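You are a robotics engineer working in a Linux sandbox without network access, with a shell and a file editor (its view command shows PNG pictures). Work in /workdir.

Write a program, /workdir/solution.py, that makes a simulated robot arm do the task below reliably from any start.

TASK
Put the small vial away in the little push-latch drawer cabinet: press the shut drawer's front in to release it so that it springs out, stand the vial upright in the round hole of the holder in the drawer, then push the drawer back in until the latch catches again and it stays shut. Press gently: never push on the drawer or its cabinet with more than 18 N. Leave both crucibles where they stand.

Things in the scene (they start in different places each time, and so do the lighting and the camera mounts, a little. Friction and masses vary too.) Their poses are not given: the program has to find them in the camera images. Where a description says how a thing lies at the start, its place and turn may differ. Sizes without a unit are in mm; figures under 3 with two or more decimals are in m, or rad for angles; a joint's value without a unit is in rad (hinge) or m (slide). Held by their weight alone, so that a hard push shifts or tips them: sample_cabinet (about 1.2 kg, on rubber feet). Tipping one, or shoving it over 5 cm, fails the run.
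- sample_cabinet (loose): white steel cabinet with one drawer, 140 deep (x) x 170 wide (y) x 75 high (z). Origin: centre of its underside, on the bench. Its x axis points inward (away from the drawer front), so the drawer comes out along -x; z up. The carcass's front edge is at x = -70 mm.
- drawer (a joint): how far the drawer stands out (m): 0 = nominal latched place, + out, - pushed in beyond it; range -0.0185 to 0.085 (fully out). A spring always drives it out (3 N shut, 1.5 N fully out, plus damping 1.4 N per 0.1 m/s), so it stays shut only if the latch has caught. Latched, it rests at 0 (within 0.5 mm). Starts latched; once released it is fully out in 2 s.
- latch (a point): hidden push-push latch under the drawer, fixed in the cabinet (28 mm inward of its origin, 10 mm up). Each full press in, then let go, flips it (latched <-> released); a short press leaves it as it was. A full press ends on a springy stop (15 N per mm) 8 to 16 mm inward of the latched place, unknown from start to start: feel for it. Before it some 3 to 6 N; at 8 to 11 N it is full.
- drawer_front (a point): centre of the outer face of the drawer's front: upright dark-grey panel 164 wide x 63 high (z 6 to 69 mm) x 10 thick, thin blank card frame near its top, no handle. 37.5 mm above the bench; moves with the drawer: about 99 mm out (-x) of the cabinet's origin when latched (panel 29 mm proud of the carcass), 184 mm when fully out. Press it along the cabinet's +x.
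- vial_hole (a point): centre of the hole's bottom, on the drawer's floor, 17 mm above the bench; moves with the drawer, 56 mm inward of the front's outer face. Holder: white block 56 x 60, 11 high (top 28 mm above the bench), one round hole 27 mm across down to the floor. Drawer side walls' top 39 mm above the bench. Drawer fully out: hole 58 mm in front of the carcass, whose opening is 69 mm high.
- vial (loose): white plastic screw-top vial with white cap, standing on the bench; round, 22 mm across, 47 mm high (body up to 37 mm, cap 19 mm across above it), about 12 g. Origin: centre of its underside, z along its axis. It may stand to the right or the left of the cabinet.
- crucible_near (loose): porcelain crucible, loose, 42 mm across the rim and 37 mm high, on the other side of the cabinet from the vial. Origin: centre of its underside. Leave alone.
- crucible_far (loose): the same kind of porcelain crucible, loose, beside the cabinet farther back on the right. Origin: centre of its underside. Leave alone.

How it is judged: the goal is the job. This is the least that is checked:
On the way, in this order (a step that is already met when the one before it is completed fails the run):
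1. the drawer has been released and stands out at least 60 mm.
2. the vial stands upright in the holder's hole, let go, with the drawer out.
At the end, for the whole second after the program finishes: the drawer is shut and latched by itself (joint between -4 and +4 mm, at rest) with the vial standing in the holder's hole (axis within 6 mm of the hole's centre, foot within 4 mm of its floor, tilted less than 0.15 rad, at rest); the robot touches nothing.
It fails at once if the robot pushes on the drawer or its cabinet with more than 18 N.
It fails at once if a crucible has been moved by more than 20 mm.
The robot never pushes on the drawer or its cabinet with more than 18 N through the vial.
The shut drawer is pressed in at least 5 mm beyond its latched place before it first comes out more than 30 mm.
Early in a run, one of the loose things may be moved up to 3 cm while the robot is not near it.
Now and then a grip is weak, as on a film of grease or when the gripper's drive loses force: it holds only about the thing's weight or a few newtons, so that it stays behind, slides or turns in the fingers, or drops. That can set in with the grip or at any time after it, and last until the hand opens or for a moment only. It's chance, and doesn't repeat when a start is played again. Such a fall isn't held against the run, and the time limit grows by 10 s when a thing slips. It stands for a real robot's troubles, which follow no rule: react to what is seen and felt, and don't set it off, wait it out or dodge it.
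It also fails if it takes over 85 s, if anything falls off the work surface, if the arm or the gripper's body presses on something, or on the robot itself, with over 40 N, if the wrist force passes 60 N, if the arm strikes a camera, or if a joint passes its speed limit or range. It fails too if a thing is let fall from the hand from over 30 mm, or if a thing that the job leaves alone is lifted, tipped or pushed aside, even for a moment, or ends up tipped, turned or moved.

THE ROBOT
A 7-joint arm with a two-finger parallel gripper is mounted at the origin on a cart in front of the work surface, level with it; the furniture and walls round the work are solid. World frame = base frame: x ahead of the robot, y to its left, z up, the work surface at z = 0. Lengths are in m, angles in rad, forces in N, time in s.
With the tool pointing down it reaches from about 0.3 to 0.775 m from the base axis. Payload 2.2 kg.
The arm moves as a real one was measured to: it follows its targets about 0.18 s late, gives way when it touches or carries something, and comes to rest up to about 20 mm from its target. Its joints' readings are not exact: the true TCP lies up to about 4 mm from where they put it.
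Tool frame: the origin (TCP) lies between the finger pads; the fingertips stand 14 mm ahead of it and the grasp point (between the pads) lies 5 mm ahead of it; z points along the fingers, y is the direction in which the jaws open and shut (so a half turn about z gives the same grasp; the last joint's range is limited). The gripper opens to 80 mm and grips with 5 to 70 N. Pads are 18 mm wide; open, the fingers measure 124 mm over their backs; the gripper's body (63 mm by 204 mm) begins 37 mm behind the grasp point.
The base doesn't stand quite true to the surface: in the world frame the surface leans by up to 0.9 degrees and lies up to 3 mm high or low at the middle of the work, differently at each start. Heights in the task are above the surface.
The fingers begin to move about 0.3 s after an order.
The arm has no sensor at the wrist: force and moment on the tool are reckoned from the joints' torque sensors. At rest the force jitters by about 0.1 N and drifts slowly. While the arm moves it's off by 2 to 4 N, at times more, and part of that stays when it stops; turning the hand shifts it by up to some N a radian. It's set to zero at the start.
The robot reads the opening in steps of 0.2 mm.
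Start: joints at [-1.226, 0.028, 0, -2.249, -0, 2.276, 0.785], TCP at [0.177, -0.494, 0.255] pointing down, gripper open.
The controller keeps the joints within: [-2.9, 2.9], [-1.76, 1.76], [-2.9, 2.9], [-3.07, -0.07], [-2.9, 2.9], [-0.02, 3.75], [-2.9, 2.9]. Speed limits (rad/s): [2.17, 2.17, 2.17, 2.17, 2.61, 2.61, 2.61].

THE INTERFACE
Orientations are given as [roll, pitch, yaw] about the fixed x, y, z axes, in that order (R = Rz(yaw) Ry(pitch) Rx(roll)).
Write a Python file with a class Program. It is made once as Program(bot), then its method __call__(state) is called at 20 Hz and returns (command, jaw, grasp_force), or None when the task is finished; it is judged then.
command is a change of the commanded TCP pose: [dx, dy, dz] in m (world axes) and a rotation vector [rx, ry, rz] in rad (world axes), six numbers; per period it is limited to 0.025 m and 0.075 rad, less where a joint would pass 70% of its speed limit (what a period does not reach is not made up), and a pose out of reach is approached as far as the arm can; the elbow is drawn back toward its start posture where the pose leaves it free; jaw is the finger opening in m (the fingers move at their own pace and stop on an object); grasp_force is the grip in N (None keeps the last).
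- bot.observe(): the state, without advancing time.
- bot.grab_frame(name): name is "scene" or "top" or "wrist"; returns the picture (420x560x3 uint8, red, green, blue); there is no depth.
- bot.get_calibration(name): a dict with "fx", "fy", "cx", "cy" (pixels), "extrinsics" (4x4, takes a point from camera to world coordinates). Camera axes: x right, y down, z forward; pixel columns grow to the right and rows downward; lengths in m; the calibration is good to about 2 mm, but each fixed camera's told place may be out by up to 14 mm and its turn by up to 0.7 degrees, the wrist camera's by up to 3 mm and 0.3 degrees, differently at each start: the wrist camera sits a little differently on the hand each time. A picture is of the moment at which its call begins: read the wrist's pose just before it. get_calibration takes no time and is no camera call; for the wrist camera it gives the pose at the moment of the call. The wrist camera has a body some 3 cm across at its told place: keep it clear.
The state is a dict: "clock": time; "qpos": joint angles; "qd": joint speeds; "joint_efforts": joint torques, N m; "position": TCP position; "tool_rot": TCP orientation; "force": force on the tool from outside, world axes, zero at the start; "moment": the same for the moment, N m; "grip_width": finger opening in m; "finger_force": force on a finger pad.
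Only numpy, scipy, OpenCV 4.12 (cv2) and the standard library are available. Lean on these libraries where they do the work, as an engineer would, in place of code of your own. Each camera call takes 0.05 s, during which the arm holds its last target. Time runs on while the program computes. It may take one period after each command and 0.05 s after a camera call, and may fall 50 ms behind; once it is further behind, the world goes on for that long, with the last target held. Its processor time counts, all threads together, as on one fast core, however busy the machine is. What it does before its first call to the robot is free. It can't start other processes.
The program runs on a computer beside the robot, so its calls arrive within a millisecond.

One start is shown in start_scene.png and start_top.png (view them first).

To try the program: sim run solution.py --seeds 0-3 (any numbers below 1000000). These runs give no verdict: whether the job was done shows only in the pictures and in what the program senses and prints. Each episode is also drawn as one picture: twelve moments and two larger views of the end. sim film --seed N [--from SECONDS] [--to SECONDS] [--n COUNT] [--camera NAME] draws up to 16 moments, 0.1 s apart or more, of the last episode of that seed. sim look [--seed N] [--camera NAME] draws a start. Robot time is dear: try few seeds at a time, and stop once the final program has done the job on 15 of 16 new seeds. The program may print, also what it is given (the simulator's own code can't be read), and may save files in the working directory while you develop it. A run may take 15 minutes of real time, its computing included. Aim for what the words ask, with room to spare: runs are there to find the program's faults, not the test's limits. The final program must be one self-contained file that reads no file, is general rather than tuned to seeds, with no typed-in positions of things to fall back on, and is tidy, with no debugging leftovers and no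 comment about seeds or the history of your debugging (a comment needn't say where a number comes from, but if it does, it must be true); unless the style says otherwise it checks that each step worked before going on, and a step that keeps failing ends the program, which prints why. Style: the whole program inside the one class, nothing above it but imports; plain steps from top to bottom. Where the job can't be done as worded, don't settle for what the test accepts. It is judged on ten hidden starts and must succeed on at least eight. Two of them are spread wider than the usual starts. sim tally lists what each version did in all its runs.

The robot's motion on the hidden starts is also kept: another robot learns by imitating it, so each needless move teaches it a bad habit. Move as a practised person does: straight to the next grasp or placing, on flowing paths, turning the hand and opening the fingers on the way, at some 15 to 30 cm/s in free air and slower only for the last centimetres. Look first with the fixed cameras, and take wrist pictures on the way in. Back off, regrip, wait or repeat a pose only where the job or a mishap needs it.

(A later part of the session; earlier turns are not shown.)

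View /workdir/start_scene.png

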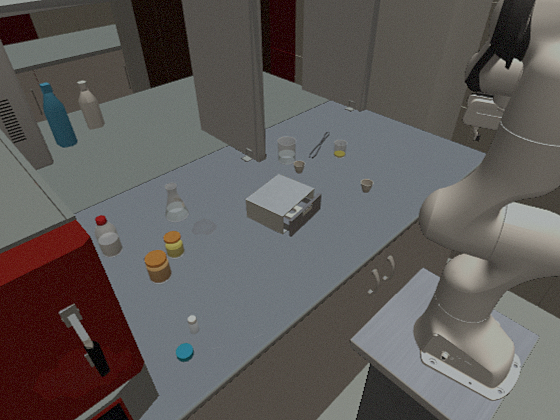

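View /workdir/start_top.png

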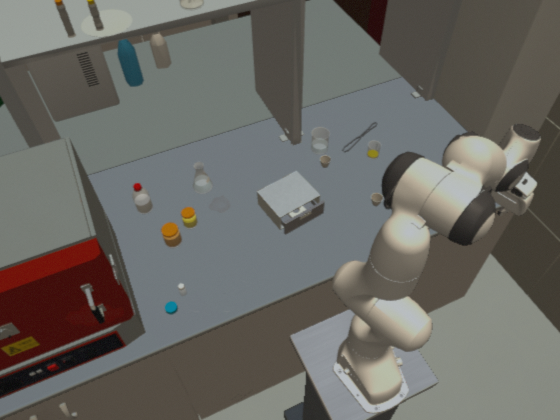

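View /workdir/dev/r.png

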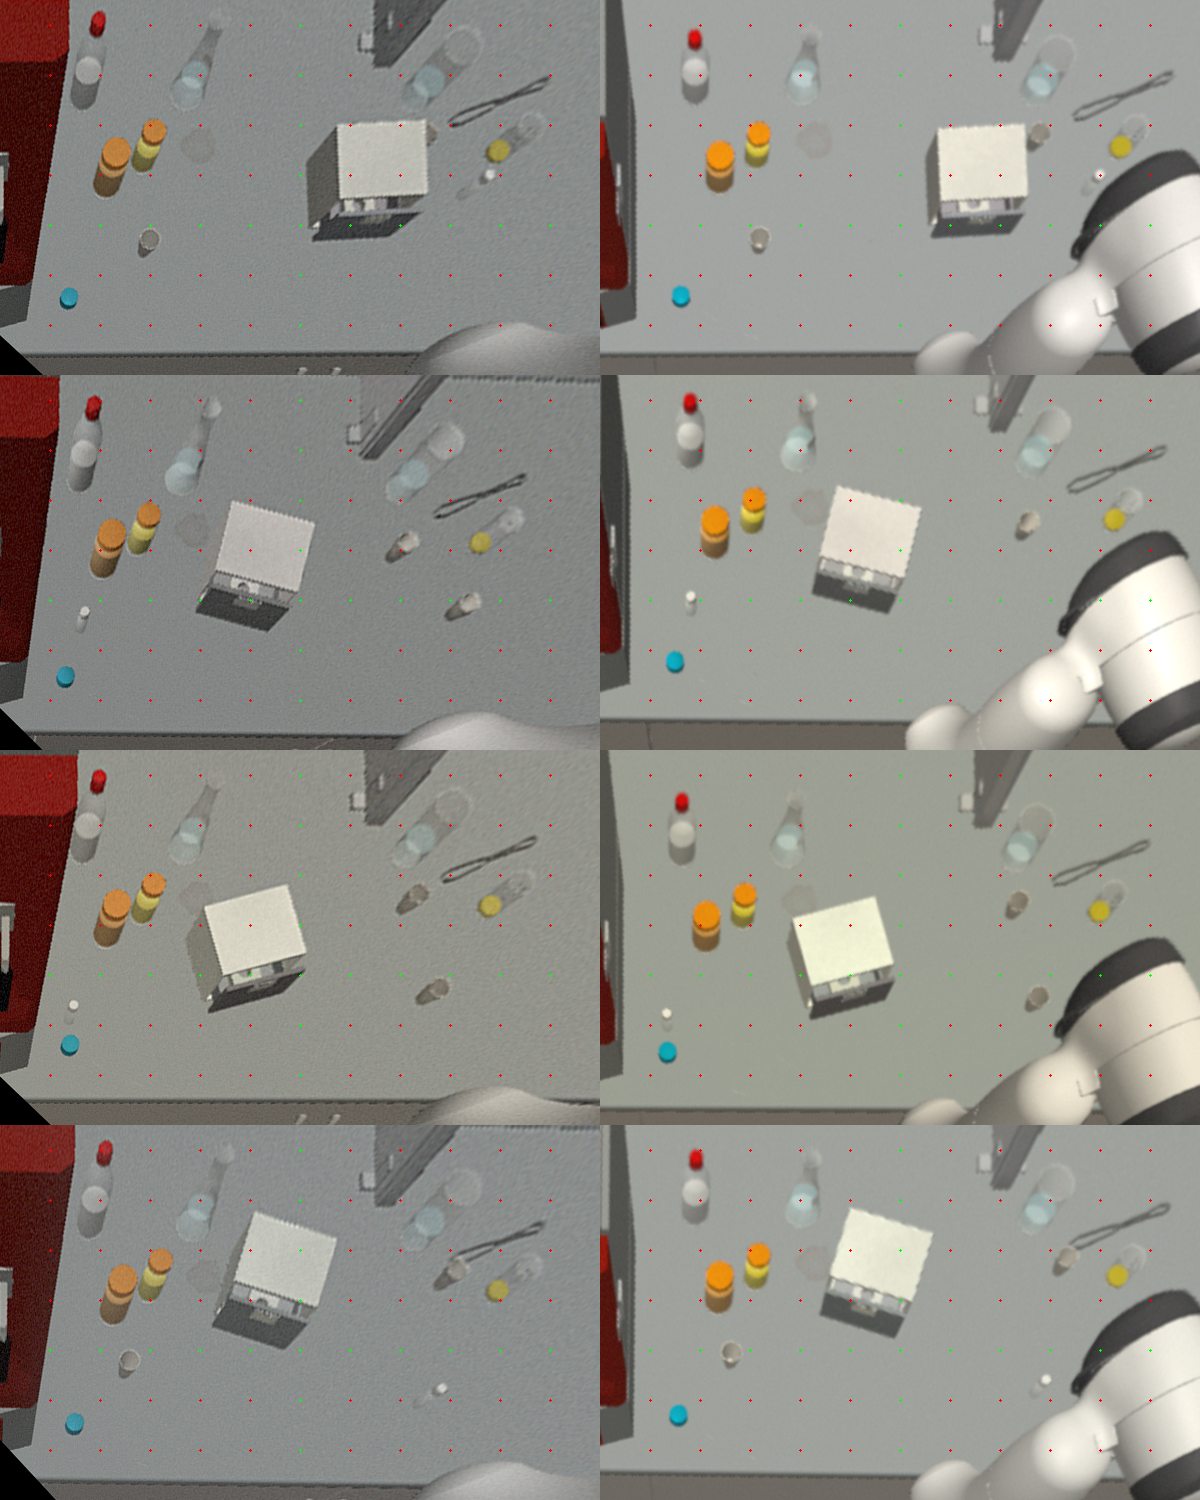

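```bash
cd /workdir; cat > dev/tri.py <<'E'
import pickle,cv2,numpy as np
d=pickle.load(open('dev/cap0.pkl','rb'))
a=cv2.resize(d['scene'][1][0][150:420,0:240,::-1],None,fx=3,fy=3,interpolation=cv2.INTER_CUBIC)
b=cv2.resize(d['top'][1][0][130:400,0:240,::-1],None,fx=3,fy=3,interpolation=cv2.INTER_CUBIC)
cv2.imwrite('dev/z.png',cv2.convertScaleAbs(np.hstack([a,b]),alpha=1.5))
E
python3 dev/tri.py
cat > dev/ex1.py <<'E'
import numpy as np, cv2, pickle
from scipy.spatial.transform import Rotation as R
class Program:
    def __init__(s,bot):
        s.bot=bot; s.g=s.run(); s.log=[]; s.pics=[]
    def __call__(s,st):
        s.st=st
        r=next(s.g,None)
        if r is None: pickle.dump((s.log,s.pics),open('/workdir/dev/ex1.pkl','wb'))
        return r
    def go(s,p,yaw,T,hold,jaw=0.0):
        p0,y0=s.p.copy(),s.yaw; n=int(T*20)
        for i in range(1,n+hold+1):
            u=min(1,i/n); u=u*u*(3-2*u)
            q=p0+(np.array(p)-p0)*u; y=y0+(yaw-y0)*u
            c=np.r_[q-s.p,0,0,y-s.yaw]; s.p,s.yaw=q,y
            s.log.append((s.st,q,y))
            yield c,jaw,20
    def pic(s):
        st=s.bot.observe(); c=s.bot.get_calibration('wrist'); s.pics.append((st,c,s.bot.grab_frame('wrist')))
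    def run(s):
        s.p=s.st['position'].copy(); s.yaw=s.st['tool_rot'][2]
        yield from s.go([.5,-.16,.2],0,2.2,20); s.pic()
        yield from s.go([.46,-.16,.12],0,.8,20); s.pic()
        yield from s.go([.44,-.16,.05],0,.8,20); s.pic()
        yield from s.go([.48,-.16,.05],0,2,20); s.pic()
        yield from s.go([.46,-.16,.05],0,1,20)
        yield from s.go([.462,-.16,.05],0,.1,10)
        yield from s.go([.464,-.16,.05],0,.1,10)
        yield from s.go([.464,-.158,.05],0,.1,10)
        yield from s.go([.464,-.156,.05],0,.1,10)
        yield from s.go([.46,-.16,.13],0,.7,0)
        yield from s.go([.58,-.39,.13],0,1.5,20,.05); s.pic()
        yield from s.go([.58,-.39,.08],0,.6,20,.05); s.pic()
E
sim run dev/ex1.py --seeds 3; cat > dev/v3.py <<'E'
import pickle,cv2,numpy as np
np.set_printoptions(precision=1,suppress=True,linewidth=200)
log,pics=pickle.load(open('dev/ex1.pkl','rb'))
ims=[p[2][...,::-1] for p in pics]
cv2.imwrite('dev/w.png',np.vstack([np.hstack(ims[:3]),np.hstack(ims[3:6])]))
for st,q,y in log[::3]:
    print('%.2f'%st['clock'],q*1e3,(st['position']-q)*1e3,'rot',np.degrees([st['tool_rot'][0]%(2*np.pi)-np.pi,st['tool_rot'][1],st['tool_rot'][2]-y]),'F',st['force'],round(st['grip_width']*1e3,1))
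E
python3 dev/v3.py; python3 -c "import matplotlib"
```

View /workdir/dev/z.png

View /workdir/dev/w.png

```text
seed 3: ran (20.6 s)
  peaks (forces smoothed over 0.04 s; joint_speed as a share of its limit): {'wrist_N': 1.08, 'joint_speed': 0.39}
seed 3 drawn, picture: /workdir/pics/film_9_3.png
1 run
0.00 [ 177.5 -492.2  253.1] [-0.5 -0.5  0.1] rot [ 0.   0.2 -0.1] F [0. 0. 0.] 80.6
0.15 [ 184.5 -485.   251.9] [-7.5 -7.7  1.2] rot [ 0.   0.2 -1.6] F [-0.  -0.1  0.1] 80.6
0.30 [ 198.9 -470.2  249.5] [-20.  -20.8   2.5] rot [ 0.   0.4 -4.5] F [-1.2 -0.6  0.7] 80.6
0.45 [ 219.4 -449.   246.2] [-29.5 -34.    1.6] rot [ 0.   0.8 -7.3] F [-1.9 -1.3 -0.5] 69.7
0.60 [ 244.9 -422.8  242. ] [-34.7 -44.6  -0. ] rot [ 0.1  1.  -9.2] F [-1.9 -3.4 -1.2] 54.9
0.75 [ 274.  -392.7  237.2] [-38.5 -51.3   0.2] rot [  0.1   1.1 -10.6] F [-0.5 -2.5 -3.5] 40.0
0.90 [ 305.6 -360.2  232. ] [-41.5 -55.    1.7] rot [ -0.    1.1 -11.5] F [-1.6 -2.5 -3.5] 24.7
1.05 [ 338.5 -326.4  226.6] [-43.6 -56.1   2.9] rot [ -0.2   1.1 -12. ] F [-0.9 -2.4 -3.2] 9.8
1.20 [ 371.3 -292.6  221.2] [-44.3 -55.2   3.5] rot [ -0.3   1.  -12.1] F [-3.4 -2.5 -2.9] 0.7
1.35 [ 402.9 -260.   216. ] [-44.5 -51.8   4.7] rot [ -0.4   0.9 -11.8] F [-1.7 -2.1 -1.5] 0.5
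1.50 [ 432.1 -230.   211.2] [-44.3 -45.8   8. ] rot [ -0.5   0.6 -11.2] F [-2.3 -2.5 -1.6] 0.5
1.65 [ 457.5 -203.7  207. ] [-44.3 -37.    8.2] rot [ -0.5   0.3 -10.3] F [-3.7 -0.6 -2.9] 0.5
1.80 [ 478.1 -182.6  203.6] [-41.1 -27.5   6.7] rot [-0.1  0.2 -9. ] F [-2.5 -2.6 -1.8] 0.5
1.95 [ 492.5 -167.7  201.2] [-33.8 -18.9   5.3] rot [-0.   0.1 -7.1] F [-2.2 -2.6 -2.2] 0.5
2.10 [ 499.5 -160.5  200.1] [-23.1  -8.9   3. ] rot [ 0.1  0.1 -4.8] F [-2.3 -1.8 -3.9] 0.5
2.25 [ 500. -160.  200.] [-11.7   1.5   0.2] rot [ 0.2  0.1 -2.5] F [-3.6 -0.5 -2.7] 0.5
2.40 [ 500. -160.  200.] [-6.6  5.6 -1.4] rot [ 0.4  0.1 -1.6] F [-3.9 -1.7 -2.4] 0.5
2.55 [ 500. -160.  200.] [-6.1  4.3 -1.5] rot [ 0.3  0.1 -1.3] F [-3.7 -1.1 -2.5] 0.5
2.70 [ 500. -160.  200.] [-6.3  3.  -1.5] rot [ 0.2  0.1 -1.3] F [-3.9 -0.5 -2.9] 0.5
2.85 [ 500. -160.  200.] [-6.3  2.8 -1.6] rot [ 0.2  0.1 -1.2] F [-3.5 -0.6 -2.6] 0.5
3.00 [ 500. -160.  200.] [-6.2  2.9 -1.7] rot [ 0.1  0.2 -1.2] F [-3.5 -0.7 -2.7] 0.5
3.15 [ 500. -160.  200.] [-6.2  2.7 -1.8] rot [ 0.   0.2 -1.1] F [-3.3 -0.8 -2.6] 0.5
3.35 [ 496.3 -160.   192.6] [-2.6  2.5  5.4] rot [-0.1  0.2 -1.1] F [-3.4 -0.8 -2.6] 0.5
3.50 [ 487.3 -160.   174.7] [ 6.1  2.1 22.4] rot [-0.1  0.3 -1.1] F [-2.9 -1.1 -1.8] 0.5
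3.65 [ 476.3 -160.   152.5] [15.2  1.  35.8] rot [-0.   0.2 -1.1] F [-2.8 -1.6 -0.6] 0.5
3.80 [ 466.2 -160.   132.5] [17.   0.5 35.3] rot [ 0.2  0.2 -1.2] F [-2.1 -0.2 -1.2] 0.5
3.95 [ 460.4 -160.   120.9] [11.8  0.7 22.9] rot [ 0.5  0.2 -1.3] F [-1.7  0.9 -1.6] 0.5
4.10 [ 460. -160.  120.] [3.1 0.9 5.3] rot [ 0.6  0.4 -1.4] F [-3.  -0.1 -0.3] 0.5
4.25 [ 460. -160.  120.] [-0.4  1.1 -2.1] rot [ 0.7  0.5 -1.4] F [-2.2 -0.1 -0.4] 0.5
4.40 [ 460. -160.  120.] [-0.3  1.3 -2.3] rot [ 0.6  0.5 -1.3] F [-2.6 -0.4 -0.1] 0.5
4.55 [ 460. -160.  120.] [-0.1  1.5 -2.3] rot [ 0.5  0.5 -1.3] F [-2.8 -0.6  0.1] 0.5
4.70 [ 460. -160.  120.] [-0.2  1.4 -2.4] rot [ 0.5  0.5 -1.2] F [-3.  -0.3  0.2] 0.5
4.85 [ 460. -160.  120.] [-0.3  1.1 -2.5] rot [ 0.4  0.5 -1.2] F [-3.1  0.1  0.2] 0.5
5.00 [ 460. -160.  120.] [-0.3  0.9 -2.5] rot [ 0.3  0.6 -1.1] F [-3.3  0.1 -0.1] 0.5
5.20 [ 458.2 -160.   113.5] [1.5 0.8 3.9] rot [ 0.2  0.6 -1.1] F [-2.9  0.2 -0.2] 0.5
5.35 [ 453.7 -160.    97.9] [ 5.8  0.5 19.2] rot [ 0.2  0.5 -1. ] F [-2.6  0.4 -0. ] 0.5
5.50 [ 448.1 -160.    78.5] [ 8.7  0.5 32. ] rot [ 0.1  0.3 -1.1] F [-1.7 -0.6  0.4] 0.5
5.65 [ 443.1 -160.    60.9] [ 8.1  1.  32.9] rot [ 0.2  0.1 -1.2] F [-0.3 -0.2 -0.9] 0.5
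5.80 [ 440.2 -160.    50.8] [ 5.   1.4 22.4] rot [ 0.4  0.2 -1.3] F [ 0.2 -1.1 -0.3] 0.5
5.95 [ 440. -160.   50.] [0.8 1.5 6.2] rot [ 0.6  0.3 -1.4] F [-0.7 -1.  -2.4] 0.5
6.10 [ 440. -160.   50.] [-1.3  1.6 -1.6] rot [ 0.6  0.4 -1.4] F [-1.   0.7 -1.6] 0.5
6.25 [ 440. -160.   50.] [-1.3  1.7 -2.1] rot [ 0.6  0.4 -1.4] F [-0.9  0.8 -0.6] 0.5
6.40 [ 440. -160.   50.] [-1.2  1.9 -2.1] rot [ 0.5  0.4 -1.3] F [-1.   0.9 -0.8] 0.5
6.55 [ 440. -160.   50.] [-1.2  1.8 -2.1] rot [ 0.5  0.5 -1.2] F [-1.1  1.  -0.6] 0.5
6.70 [ 440. -160.   50.] [-1.3  1.7 -2.1] rot [ 0.4  0.5 -1.2] F [-1.   1.2 -0.4] 0.5
6.85 [ 440. -160.   50.] [-1.3  1.6 -2.1] rot [ 0.4  0.5 -1.1] F [-1.2  1.2 -0.5] 0.5
7.05 [ 440.6 -160.    50. ] [-2.   1.5 -2.1] rot [ 0.4  0.5 -1.1] F [-1.3  1.2 -0.4] 0.5
7.20 [ 442.4 -160.    50. ] [-3.8  1.5 -2.2] rot [ 0.3  0.5 -1.1] F [-1.2  1.1 -0.4] 0.5
7.35 [ 445.2 -160.    50. ] [-6.4  1.7 -2.2] rot [ 0.3  0.5 -1. ] F [-1.5  0.8 -0.6] 0.5
7.50 [ 448.6 -160.    50. ] [-9.5  2.3 -2.1] rot [ 0.3  0.5 -0.9] F [-1.8  0.4 -1.1] 0.5
7.65 [ 452.7 -160.    50. ] [-11.5   2.6  -1.2] rot [ 0.2  0.3 -0.8] F [-1.9  0.3 -1.5] 0.5
7.80 [ 457. -160.   50.] [-12.3   2.5   0.5] rot [ 0.   0.  -0.6] F [-2.5  0.5 -2.3] 0.5
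7.95 [ 461.5 -160.    50. ] [-12.7   2.3   1.9] rot [-0.1 -0.3 -0.5] F [-2.3  0.3 -2. ] 0.5
8.10 [ 465.9 -160.    50. ] [-12.7   2.1   2.1] rot [-0.2 -0.6 -0.3] F [-3.1  0.  -1.7] 0.5
8.25 [ 470.1 -160.    50. ] [-12.3   1.9   1.7] rot [-0.3 -0.7 -0.1] F [-3.1 -0.4 -2.4] 0.5
8.40 [ 473.8 -160.    50. ] [-11.7   1.7   1.3] rot [-0.3 -0.8  0. ] F [-2.9 -1.3 -2.1] 0.5
8.55 [ 476.8 -160.    50. ] [-10.7   1.4   1.1] rot [-0.4 -0.8  0.2] F [-3.6 -0.7 -3. ] 0.5
8.70 [ 478.9 -160.    50. ] [-9.4  1.2  1.1] rot [-0.4 -0.7  0.3] F [-3.2 -0.  -3. ] 0.5
8.85 [ 479.9 -160.    50. ] [-7.7  1.1  1. ] rot [-0.4 -0.7  0.3] F [-3.3  0.5 -3.1] 0.5
9.00 [ 480. -160.   50.] [-6.   1.   0.8] rot [-0.4 -0.7  0.3] F [-3.1  0.6 -2.9] 0.5
9.15 [ 480. -160.   50.] [-5.3  1.   0.6] rot [-0.4 -0.7  0.3] F [-3.4  0.6 -2.8] 0.5
9.30 [ 480. -160.   50.] [-5.2  0.9  0.5] rot [-0.4 -0.7  0.3] F [-3.6  0.8 -2.6] 0.5
9.45 [ 480. -160.   50.] [-5.2  0.9  0.5] rot [-0.4 -0.7  0.2] F [-3.6  0.6 -2.7] 0.5
9.60 [ 480. -160.   50.] [-5.2  0.9  0.5] rot [-0.4 -0.7  0.2] F [-3.6  0.7 -2.7] 0.5
9.75 [ 480. -160.   50.] [-5.2  1.   0.5] rot [-0.4 -0.7  0.2] F [-3.5  0.7 -2.6] 0.5
9.90 [ 480. -160.   50.] [-5.2  1.   0.4] rot [-0.4 -0.7  0.2] F [-3.5  0.7 -2.6] 0.5
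10.10 [ 478.8 -160.    50. ] [-4.   1.   0.4] rot [-0.4 -0.7  0.1] F [-3.4  0.8 -2.6] 0.5
10.25 [ 475.7 -160.    50. ] [-0.9  0.9  0.4] rot [-0.4 -0.7  0.1] F [-3.5  0.6 -2.7] 0.5
10.40 [ 471.5 -160.    50. ] [3.1 0.4 0.4] rot [-0.4 -0.7  0. ] F [-3.4  1.  -2.9] 0.5
10.55 [ 467. -160.   50.] [ 7.1 -0.5  0.2] rot [-0.5 -0.7 -0.1] F [-3.1  1.3 -2.7] 0.5
10.70 [ 463.1 -160.    50. ] [ 8.9 -0.9 -0.9] rot [-0.4 -0.5 -0.2] F [-1.9  0.6 -2.8] 0.5
10.85 [ 460.6 -160.    50. ] [ 7.7 -0.7 -2.8] rot [-0.3 -0.1 -0.3] F [-1.5  0.5 -1.8] 0.5
11.00 [ 460. -160.   50.] [ 5.  -0.5 -4.5] rot [-0.3  0.2 -0.4] F [-1.2  0.3 -1.6] 0.5
11.15 [ 460. -160.   50.] [ 3.4 -0.4 -5.3] rot [-0.2  0.4 -0.5] F [-0.9 -0.1 -1.8] 0.5
11.30 [ 460. -160.   50.] [ 3.2 -0.4 -5.4] rot [-0.2  0.4 -0.5] F [-0.9 -0.  -1.8] 0.5
11.45 [ 460. -160.   50.] [ 3.2 -0.4 -5.4] rot [-0.2  0.4 -0.5] F [-1.   0.2 -1.9] 0.5
11.60 [ 460. -160.   50.] [ 3.2 -0.4 -5.4] rot [-0.2  0.4 -0.5] F [-1.1  0.1 -1.9] 0.5
11.75 [ 460. -160.   50.] [ 3.2 -0.5 -5.4] rot [-0.2  0.4 -0.5] F [-1.1  0.1 -2. ] 0.5
11.90 [ 460. -160.   50.] [ 3.1 -0.5 -5.4] rot [-0.2  0.4 -0.6] F [-1.1  0.1 -2.1] 0.5
12.05 [ 462. -160.   50.] [ 1.1 -0.5 -5.4] rot [-0.2  0.4 -0.6] F [-1.1  0.2 -2.1] 0.5
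12.20 [ 462. -160.   50.] [ 1.1 -0.6 -5.4] rot [-0.2  0.4 -0.6] F [-1.1  0.2 -2.1] 0.5
12.35 [ 462. -160.   50.] [ 1.1 -0.6 -5.4] rot [-0.2  0.4 -0.6] F [-1.1  0.2 -2.1] 0.5
12.50 [ 462. -160.   50.] [ 1.1 -0.6 -5.4] rot [-0.2  0.4 -0.6] F [-1.1  0.2 -2. ] 0.5
12.65 [ 464. -160.   50.] [-0.9 -0.6 -5.4] rot [-0.2  0.4 -0.6] F [-1.1  0.2 -2.1] 0.5
12.80 [ 464. -160.   50.] [-0.8 -0.5 -5.4] rot [-0.2  0.4 -0.6] F [-1.3  0.2 -2.1] 0.5
12.95 [ 464. -160.   50.] [-0.7 -0.1 -5.4] rot [-0.2  0.4 -0.6] F [-1.3  0.2 -2.4] 0.5
13.10 [ 464. -160.   50.] [-0.7  0.  -5.4] rot [-0.2  0.4 -0.6] F [-1.5  0.2 -2.5] 0.5
13.25 [ 464. -158.   50.] [-0.7 -2.  -5.4] rot [-0.2  0.4 -0.6] F [-1.5  0.2 -2.4] 0.5
13.40 [ 464. -158.   50.] [-0.5 -1.6 -5.4] rot [-0.2  0.4 -0.6] F [-1.6 -0.  -2.6] 0.5
13.55 [ 464. -158.   50.] [-0.1 -0.4 -5.4] rot [-0.1  0.4 -0.5] F [-1.8  0.2 -2.6] 0.5
13.70 [ 464. -158.   50.] [ 0.   0.  -5.4] rot [-0.1  0.4 -0.4] F [-1.7  0.  -2.7] 0.5
13.85 [ 464. -156.   50.] [-0.  -2.1 -5.4] rot [-0.1  0.4 -0.5] F [-1.8 -0.  -2.7] 0.5
14.00 [ 464. -156.   50.] [ 0.1 -1.8 -5.4] rot [-0.1  0.4 -0.4] F [-1.8  0.  -2.6] 0.5
14.15 [ 464. -156.   50.] [ 0.5 -0.7 -5.4] rot [-0.1  0.4 -0.3] F [-2.3  0.4 -2.7] 0.5
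14.30 [ 464. -156.   50.] [ 0.6 -0.3 -5.4] rot [-0.1  0.4 -0.3] F [-2.2  0.2 -2.8] 0.5
14.45 [ 463.8 -156.2   54.4] [ 0.8 -0.2 -9.9] rot [-0.1  0.4 -0.3] F [-2.2  0.2 -2.9] 0.5
14.60 [ 462.8 -157.2   73.3] [  1.8   0.5 -28.5] rot [-0.1  0.3 -0.3] F [-2.8  0.7 -3.4] 0.5
14.75 [ 461.6 -158.4   98.5] [  5.6   0.3 -46.9] rot [-0.3 -0.1 -0.4] F [-3.9  1.6 -5.2] 0.5
14.90 [ 460.5 -159.5  120.6] [  9.2  -0.9 -49.6] rot [-0.5 -0.1 -0.5] F [-3.3 -0.  -4.9] 0.5
15.05 [ 460. -160.  130.] [ 10.8  -2.3 -31.8] rot [-0.6 -0.1 -0.6] F [-3.9 -1.8 -4. ] 0.5
15.20 [ 463.4 -166.4  130. ] [ 6.2  3.6 -9.7] rot [-0.7 -0.3 -0.6] F [-1.8 -1.5 -1.5] 0.5
15.35 [ 472.5 -183.9  130. ] [-4.4 20.1 -2.1] rot [-0.8 -0.5 -0.6] F [-1.4 -0.3 -1.6] 0.5
15.50 [ 485.9 -209.7  130. ] [-19.2  38.8  -1.6] rot [-0.9 -0.5 -0.5] F [-1.7  1.  -3. ] 6.6
15.65 [ 502.2 -241.   130. ] [-30.3  51.7   1.4] rot [-1.  -0.7 -0.5] F [-1.9  1.7 -0.8] 21.1
15.80 [ 520. -275.  130.] [-35.5  57.2   4.2] rot [-1.1 -0.7 -0.5] F [-0.4 -0.1 -0.2] 36.1
15.95 [ 537.8 -309.   130. ] [-37.2  58.1   4.9] rot [-1.2 -0.6 -0.6] F [-1.9 -0.1 -0.2] 48.6
16.10 [ 554.1 -340.3  130. ] [-36.2  55.1   4.2] rot [-1.2 -0.5 -0.7] F [-2.9 -0.5 -2.5] 49.9
16.25 [ 567.5 -366.1  130. ] [-32.6  47.9   3.2] rot [-1.2 -0.3 -0.7] F [-3.5  0.4 -0.4] 49.9
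16.40 [ 576.6 -383.6  130. ] [-26.4  36.3   2. ] rot [-1.2 -0.2 -0.8] F [-2.6 -0.6 -1.1] 49.9
16.55 [ 580. -390.  130.] [-17.5  20.    0.4] rot [-1.2 -0.  -0.8] F [-3.4 -0.1 -2.8] 49.9
16.70 [ 580. -390.  130.] [-9.3  6.1 -1.6] rot [-1.3  0.  -0.8] F [-3.8 -0.4 -2.6] 49.9
16.85 [ 580. -390.  130.] [-5.3  2.  -3.4] rot [-1.3  0.1 -0.8] F [-4.8 -0.3 -3.3] 49.9
17.00 [ 580. -390.  130.] [-4.2  1.4 -3.5] rot [-1.3  0.1 -0.8] F [-5.2  0.2 -2.6] 49.9
17.15 [ 580. -390.  130.] [-3.9  1.2 -3. ] rot [-1.3  0.  -0.8] F [-4.8  0.2 -2.6] 49.9
17.30 [ 580. -390.  130.] [-3.8  1.3 -2.9] rot [-1.3  0.  -0.8] F [-4.7  0.3 -2.5] 49.9
17.45 [ 580. -390.  130.] [-3.6  1.6 -2.9] rot [-1.3  0.  -0.8] F [-4.7  0.3 -2.4] 49.9
17.60 [ 580. -390.  129.] [-3.4  1.9 -2. ] rot [-1.3  0.  -0.8] F [-4.6  0.1 -2.5] 49.9
17.80 [ 580. -390.  117.] [-3.2  2.2  9.9] rot [-1.3  0.  -0.7] F [-4.5  0.1 -2.1] 49.9
17.95 [ 580.  -390.    98.8] [-4.1  2.9 24.5] rot [-1.1  0.2 -0.7] F [-3.  -0.  -0.5] 49.9
18.10 [ 580.  -390.    83.7] [-6.3  4.4 26.7] rot [-0.6  0.8 -0.7] F [-2.9 -0.6  0.1] 49.9
18.25 [ 580. -390.   80.] [-7.2  5.  11.9] rot [-0.5  1.  -0.7] F [-1.2 -2.5  0.1] 49.9
18.40 [ 580. -390.   80.] [-7.3  5.  -2.3] rot [-0.5  1.1 -0.7] F [ 0.  -2.6 -0.9] 49.9
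18.55 [ 580. -390.   80.] [-6.5  4.5 -5.1] rot [-0.4  1.1 -0.7] F [-0.1 -2.7 -1.3] 49.9
18.70 [ 580. -390.   80.] [-4.9  3.6 -3.4] rot [-0.5  0.9 -0.7] F [-0.9 -1.4 -2.2] 49.9
18.85 [ 580. -390.   80.] [-4.4  3.3 -2.8] rot [-0.5  0.8 -0.7] F [-0.7 -1.2 -2.5] 49.9
19.00 [ 580. -390.   80.] [-4.4  3.3 -2.8] rot [-0.5  0.8 -0.7] F [-0.8 -1.3 -2.6] 49.9
19.15 [ 580. -390.   80.] [-4.4  3.4 -2.8] rot [-0.5  0.8 -0.7] F [-0.9 -1.3 -2.5] 49.9
Traceback (most recent call last):
  File "<string>", line 1, in <module>
    import matplotlib
ModuleNotFoundError: No module named 'matplotlib'
```

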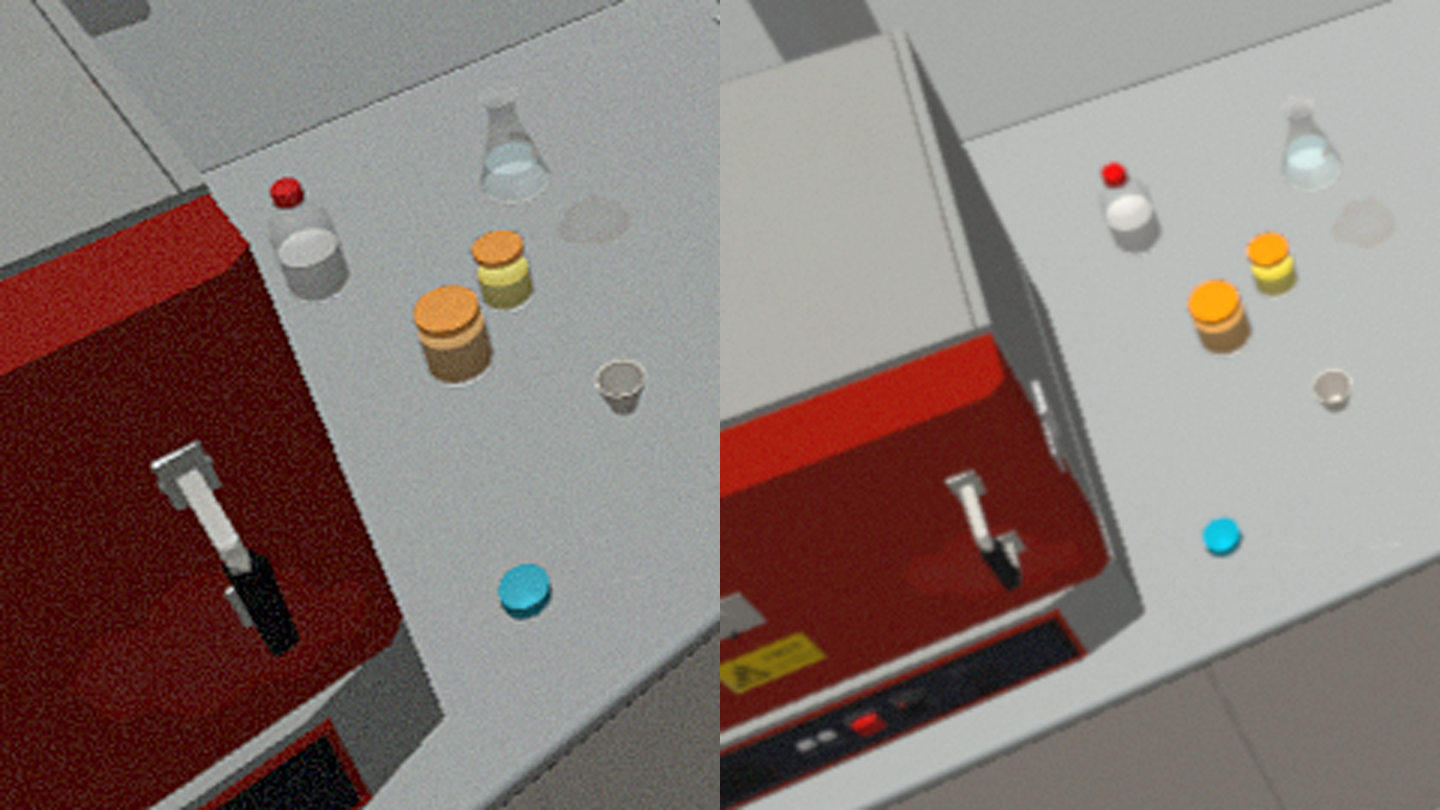

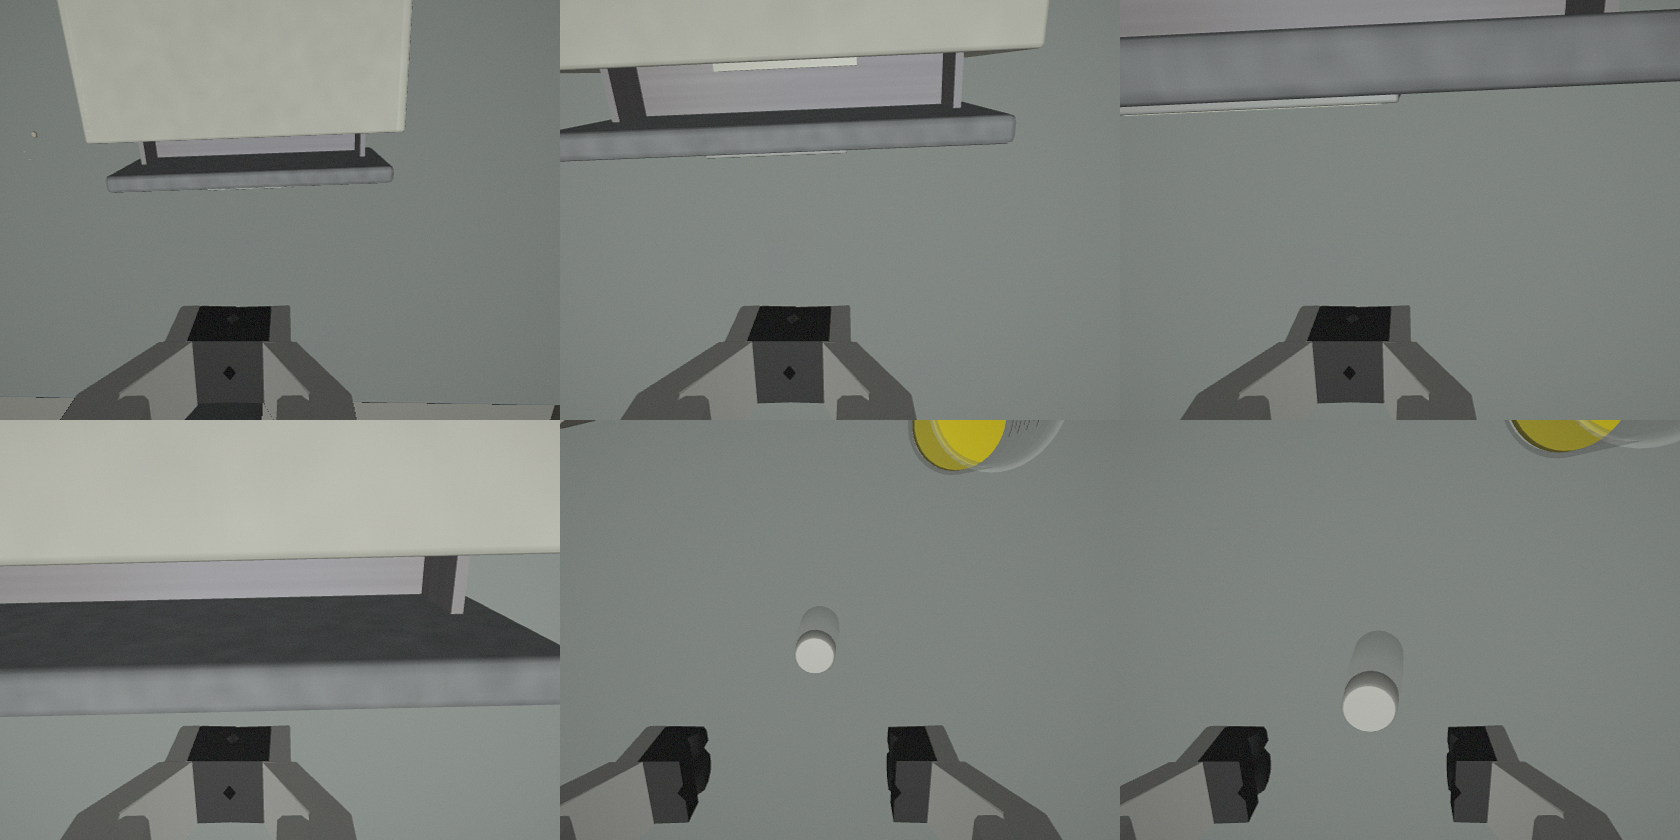

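```bash
cd /workdir; cat > dev/p1.py <<'E'
import pickle,cv2,numpy as np,time
from scipy.spatial.transform import Rotation as R
np.set_printoptions(precision=3,suppress=True,linewidth=200)
D=[pickle.load(open(f'dev/cap{i}.pkl','rb')) for i in range(8)]
def rect(cal,im,z,res):
    K=np.array([[cal['fx'],0,cal['cx']],[0,cal['fy'],cal['cy']],[0,0,1]])
    P=K@np.linalg.inv(cal['extrinsics'])[:3]
    H=P@np.array([[res,0,.25],[0,res,-.6],[0,0,z],[0,0,1]])
    return cv2.warpPerspective(im,H,(int(.6/res),int(1.2/res)),flags=cv2.INTER_LINEAR|cv2.WARP_INVERSE_MAP,borderMode=cv2.BORDER_REPLICATE)
for d in D:
    print('--')
    for n in('scene','top'):
        g=d[n][1][0].min(2).astype('f4')
        o=rect(d[n][0],g,.047,.002); b=np.median(o); o=cv2.GaussianBlur(o/b,(0,0),1.6)
        k=np.zeros((21,21),'u1'); cv2.circle(k,(10,10),9,1,1)
        s=o-np.maximum(cv2.dilate(o,k),1)
        pk=np.argwhere((s==cv2.dilate(s,np.ones((15,15))))&(s>.04))
        pk=sorted(pk,key=lambda p:-s[tuple(p)])[:5]
        print(n,b,[(round(.25+p[1]*.002,3).item(),round(-.6+p[0]*.002,3).item(),round(float(s[tuple(p)]),2),round(float(o[tuple(p)]),2)) for p in pk])
log,pics=pickle.load(open('dev/ex1.pkl','rb'))
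for st,c,im in pics[:3]:
    T=np.eye(4);T[:3,:3]=R.from_euler('xyz',st['tool_rot']).as_matrix();T[:3,3]=st['position']
    print(np.linalg.inv(T)@c['extrinsics'])
def fk(q):
    a=[0,0,0,.0825,-.0825,0,.088];dd=[.333,0,.316,0,.384,0,0];al=np.array([0,-1,1,1,-1,1,1])*np.pi/2
    T=np.eye(4)
    for i in range(7):
        ca,sa,c,s=np.cos(al[i]),np.sin(al[i]),np.cos(q[i]),np.sin(q[i])
        T=T@np.array([[c,-s,0,a[i]],[s*ca,c*ca,-sa,-sa*dd[i]],[s*sa,c*sa,ca,ca*dd[i]],[0,0,0,1]])
    return T
for st,c,im in pics[:6:2]:
    T=np.eye(4);T[:3,:3]=R.from_euler('xyz',st['tool_rot']).as_matrix();T[:3,3]=st['position']
    print(st['qpos'],(np.linalg.inv(fk(st['qpos']))@T)[:3].ravel())
Q=np.array([l[1] for l in log]);P=np.array([l[0]['position'] for l in log])
for a in (.3,.35,.4,.5,.6,1):
  for b in (.4,.5,.6,.7,.8,1):
    e=Q[0].copy();f=e.copy();E=[]
    for q in Q: E.append(f.copy()); e+=a*(q-e); f+=b*(e-f)
    r=P-np.array(E); print(a,b,round(np.diff(r,axis=0).std()*1e3,2),round(r.std()*1e3,1),end=' | ')
  print()
E
python3 dev/p1.py
```

```text
--
scene 104.5 [(0.604, -0.38, 0.39, 1.42), (0.538, -0.14, 0.25, 1.32), (0.536, -0.098, 0.24, 1.31), (0.5, -0.032, 0.17, 1.17), (0.772, -0.242, 0.09, 1.09)]
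top 124.5 [(0.604, -0.4, 0.33, 1.34), (0.538, -0.168, 0.12, 1.28), (0.534, -0.128, 0.1, 1.27), (0.824, 0.412, 0.08, 1.26), (0.342, -0.402, 0.06, 1.48)]
--
scene 100.4375 [(0.48, 0.43, 0.3, 1.42), (0.524, 0.096, 0.25, 1.4), (0.534, 0.132, 0.25, 1.38), (0.836, -0.11, 0.19, 1.19), (0.508, 0.198, 0.07, 1.08)]
top 119.02344 [(0.508, 0.42, 0.32, 1.38), (0.556, 0.106, 0.17, 1.32), (0.546, 0.068, 0.12, 1.32), (0.842, 0.432, 0.11, 1.32), (0.81, 0.214, 0.07, 1.27)]
--
scene 107.146484 [(0.442, 0.452, 0.38, 1.39), (0.848, -0.118, 0.2, 1.2), (0.456, 0.182, 0.17, 1.17), (0.756, -0.224, 0.1, 1.18), (0.776, 0.222, 0.08, 1.23)]
top 113.228516 [(0.426, 0.468, 0.37, 1.38), (0.846, -0.132, 0.18, 1.18), (0.442, 0.182, 0.12, 1.12), (0.798, 0.436, 0.08, 1.23), (0.766, 0.226, 0.06, 1.24)]
--
scene 106.0293 [(0.424, -0.284, 0.38, 1.4), (0.836, -0.138, 0.18, 1.18), (0.6, 0.056, 0.1, 1.36), (0.61, 0.088, 0.09, 1.36), (0.666, -0.336, 0.09, 1.1)]
top 120.5 [(0.444, -0.292, 0.36, 1.37), (0.614, 0.088, 0.16, 1.32), (0.602, 0.05, 0.11, 1.3), (0.83, 0.414, 0.07, 1.26), (0.798, 0.2, 0.05, 1.2)]
--
scene 108.078125 [(0.432, -0.254, 0.54, 1.56), (0.58, 0.086, 0.26, 1.26), (0.614, -0.022, 0.19, 1.57), (0.62, 0.018, 0.17, 1.57), (0.772, -0.24, 0.13, 1.2)]
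top 110.8125 [(0.41, -0.252, 0.5, 1.55), (0.586, -0.034, 0.23, 1.58), (0.848, -0.166, 0.21, 1.21), (0.59, 0.006, 0.2, 1.56), (0.848, -0.242, 0.13, 1.14)]
--
scene 101.796875 [(0.532, 0.308, 0.52, 1.54), (0.648, -0.024, 0.37, 1.48), (0.646, -0.064, 0.34, 1.47), (0.648, 0.004, 0.15, 1.15), (0.608, 0.042, 0.13, 1.13)]
top 107.0 [(0.516, 0.304, 0.51, 1.53), (0.626, -0.038, 0.31, 1.5), (0.624, -0.08, 0.3, 1.5), (0.822, 0.426, 0.08, 1.29), (0.792, 0.21, 0.06, 1.2)]
--
scene 105.5 [(0.52, -0.404, 0.53, 1.55), (0.848, -0.134, 0.21, 1.21), (0.63, 0.006, 0.13, 1.56), (0.64, 0.044, 0.13, 1.55), (0.764, -0.246, 0.11, 1.19)]
top 108.69922 [(0.606, 0.044, 0.39, 1.58), (0.596, 0.002, 0.37, 1.58), (0.838, -0.152, 0.3, 1.3), (0.834, -0.232, 0.14, 1.14), (0.794, 0.418, 0.11, 1.37)]
--
scene 106.09375 [(0.382, 0.338, 0.51, 1.52), (0.486, 0.112, 0.39, 1.53), (0.48, 0.072, 0.34, 1.54), (0.836, -0.128, 0.29, 1.31), (0.816, 0.416, 0.12, 1.3)]
top 110.5 [(0.396, 0.338, 0.52, 1.55), (0.5, 0.102, 0.3, 1.57), (0.494, 0.064, 0.28, 1.57), (0.836, 0.426, 0.1, 1.38), (0.82, -0.282, 0.07, 1.11)]
[[-0.    -0.952 -0.306  0.066]
 [ 1.     0.    -0.001  0.013]
 [ 0.001 -0.306  0.952 -0.079]
 [ 0.     0.     0.     1.   ]]
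[[-0.    -0.952 -0.306  0.066]
 [ 1.     0.    -0.001  0.013]
 [ 0.001 -0.306  0.952 -0.079]
 [ 0.     0.     0.     1.   ]]
[[-0.    -0.952 -0.306  0.066]
 [ 1.     0.    -0.001  0.013]
 [ 0.001 -0.306  0.952 -0.079]
 [ 0.     0.     0.     1.   ]]
[-0.548  0.11   0.24  -2.315 -0.041  2.418  0.526] [ 0.707  0.707 -0.    -0.    -0.707  0.707 -0.    -0.    -0.     0.     1.     0.206]
[-0.406  0.369  0.05  -2.48  -0.048  2.838  0.491] [ 0.707  0.707 -0.    -0.    -0.707  0.707 -0.    -0.    -0.     0.     1.     0.206]
[-0.554  0.683 -0.041 -1.618  0.01   2.312  0.207] [ 0.707  0.707 -0.     0.    -0.707  0.707 -0.    -0.    -0.     0.     1.     0.206]
0.3 0.4 0.57 3.9 | 0.3 0.5 0.62 4.3 | 0.3 0.6 0.67 4.8 | 0.3 0.7 0.72 5.2 | 0.3 0.8 0.75 5.6 | 0.3 1 0.81 6.1 | 
0.35 0.4 0.6 4.2 | 0.35 0.5 0.68 5.0 | 0.35 0.6 0.74 5.6 | 0.35 0.7 0.8 6.2 | 0.35 0.8 0.84 6.6 | 0.35 1 0.9 7.2 | 
0.4 0.4 0.65 4.7 | 0.4 0.5 0.74 5.7 | 0.4 0.6 0.82 6.4 | 0.4 0.7 0.87 7.0 | 0.4 0.8 0.92 7.5 | 0.4 1 0.99 8.1 | 
0.5 0.4 0.74 5.7 | 0.5 0.5 0.85 6.8 | 0.5 0.6 0.93 7.6 | 0.5 0.7 1.0 8.3 | 0.5 0.8 1.05 8.8 | 0.5 1 1.12 9.4 | 
0.6 0.4 0.82 6.4 | 0.6 0.5 0.93 7.6 | 0.6 0.6 1.02 8.5 | 0.6 0.7 1.09 9.2 | 0.6 0.8 1.14 9.7 | 0.6 1 1.21 10.4 | 
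1 0.4 0.99 8.1 | 1 0.5 1.12 9.4 | 1 0.6 1.21 10.4 | 1 0.7 1.28 11.0 | 1 0.8 1.33 11.5 | 1 1 1.4 12.2 |
```

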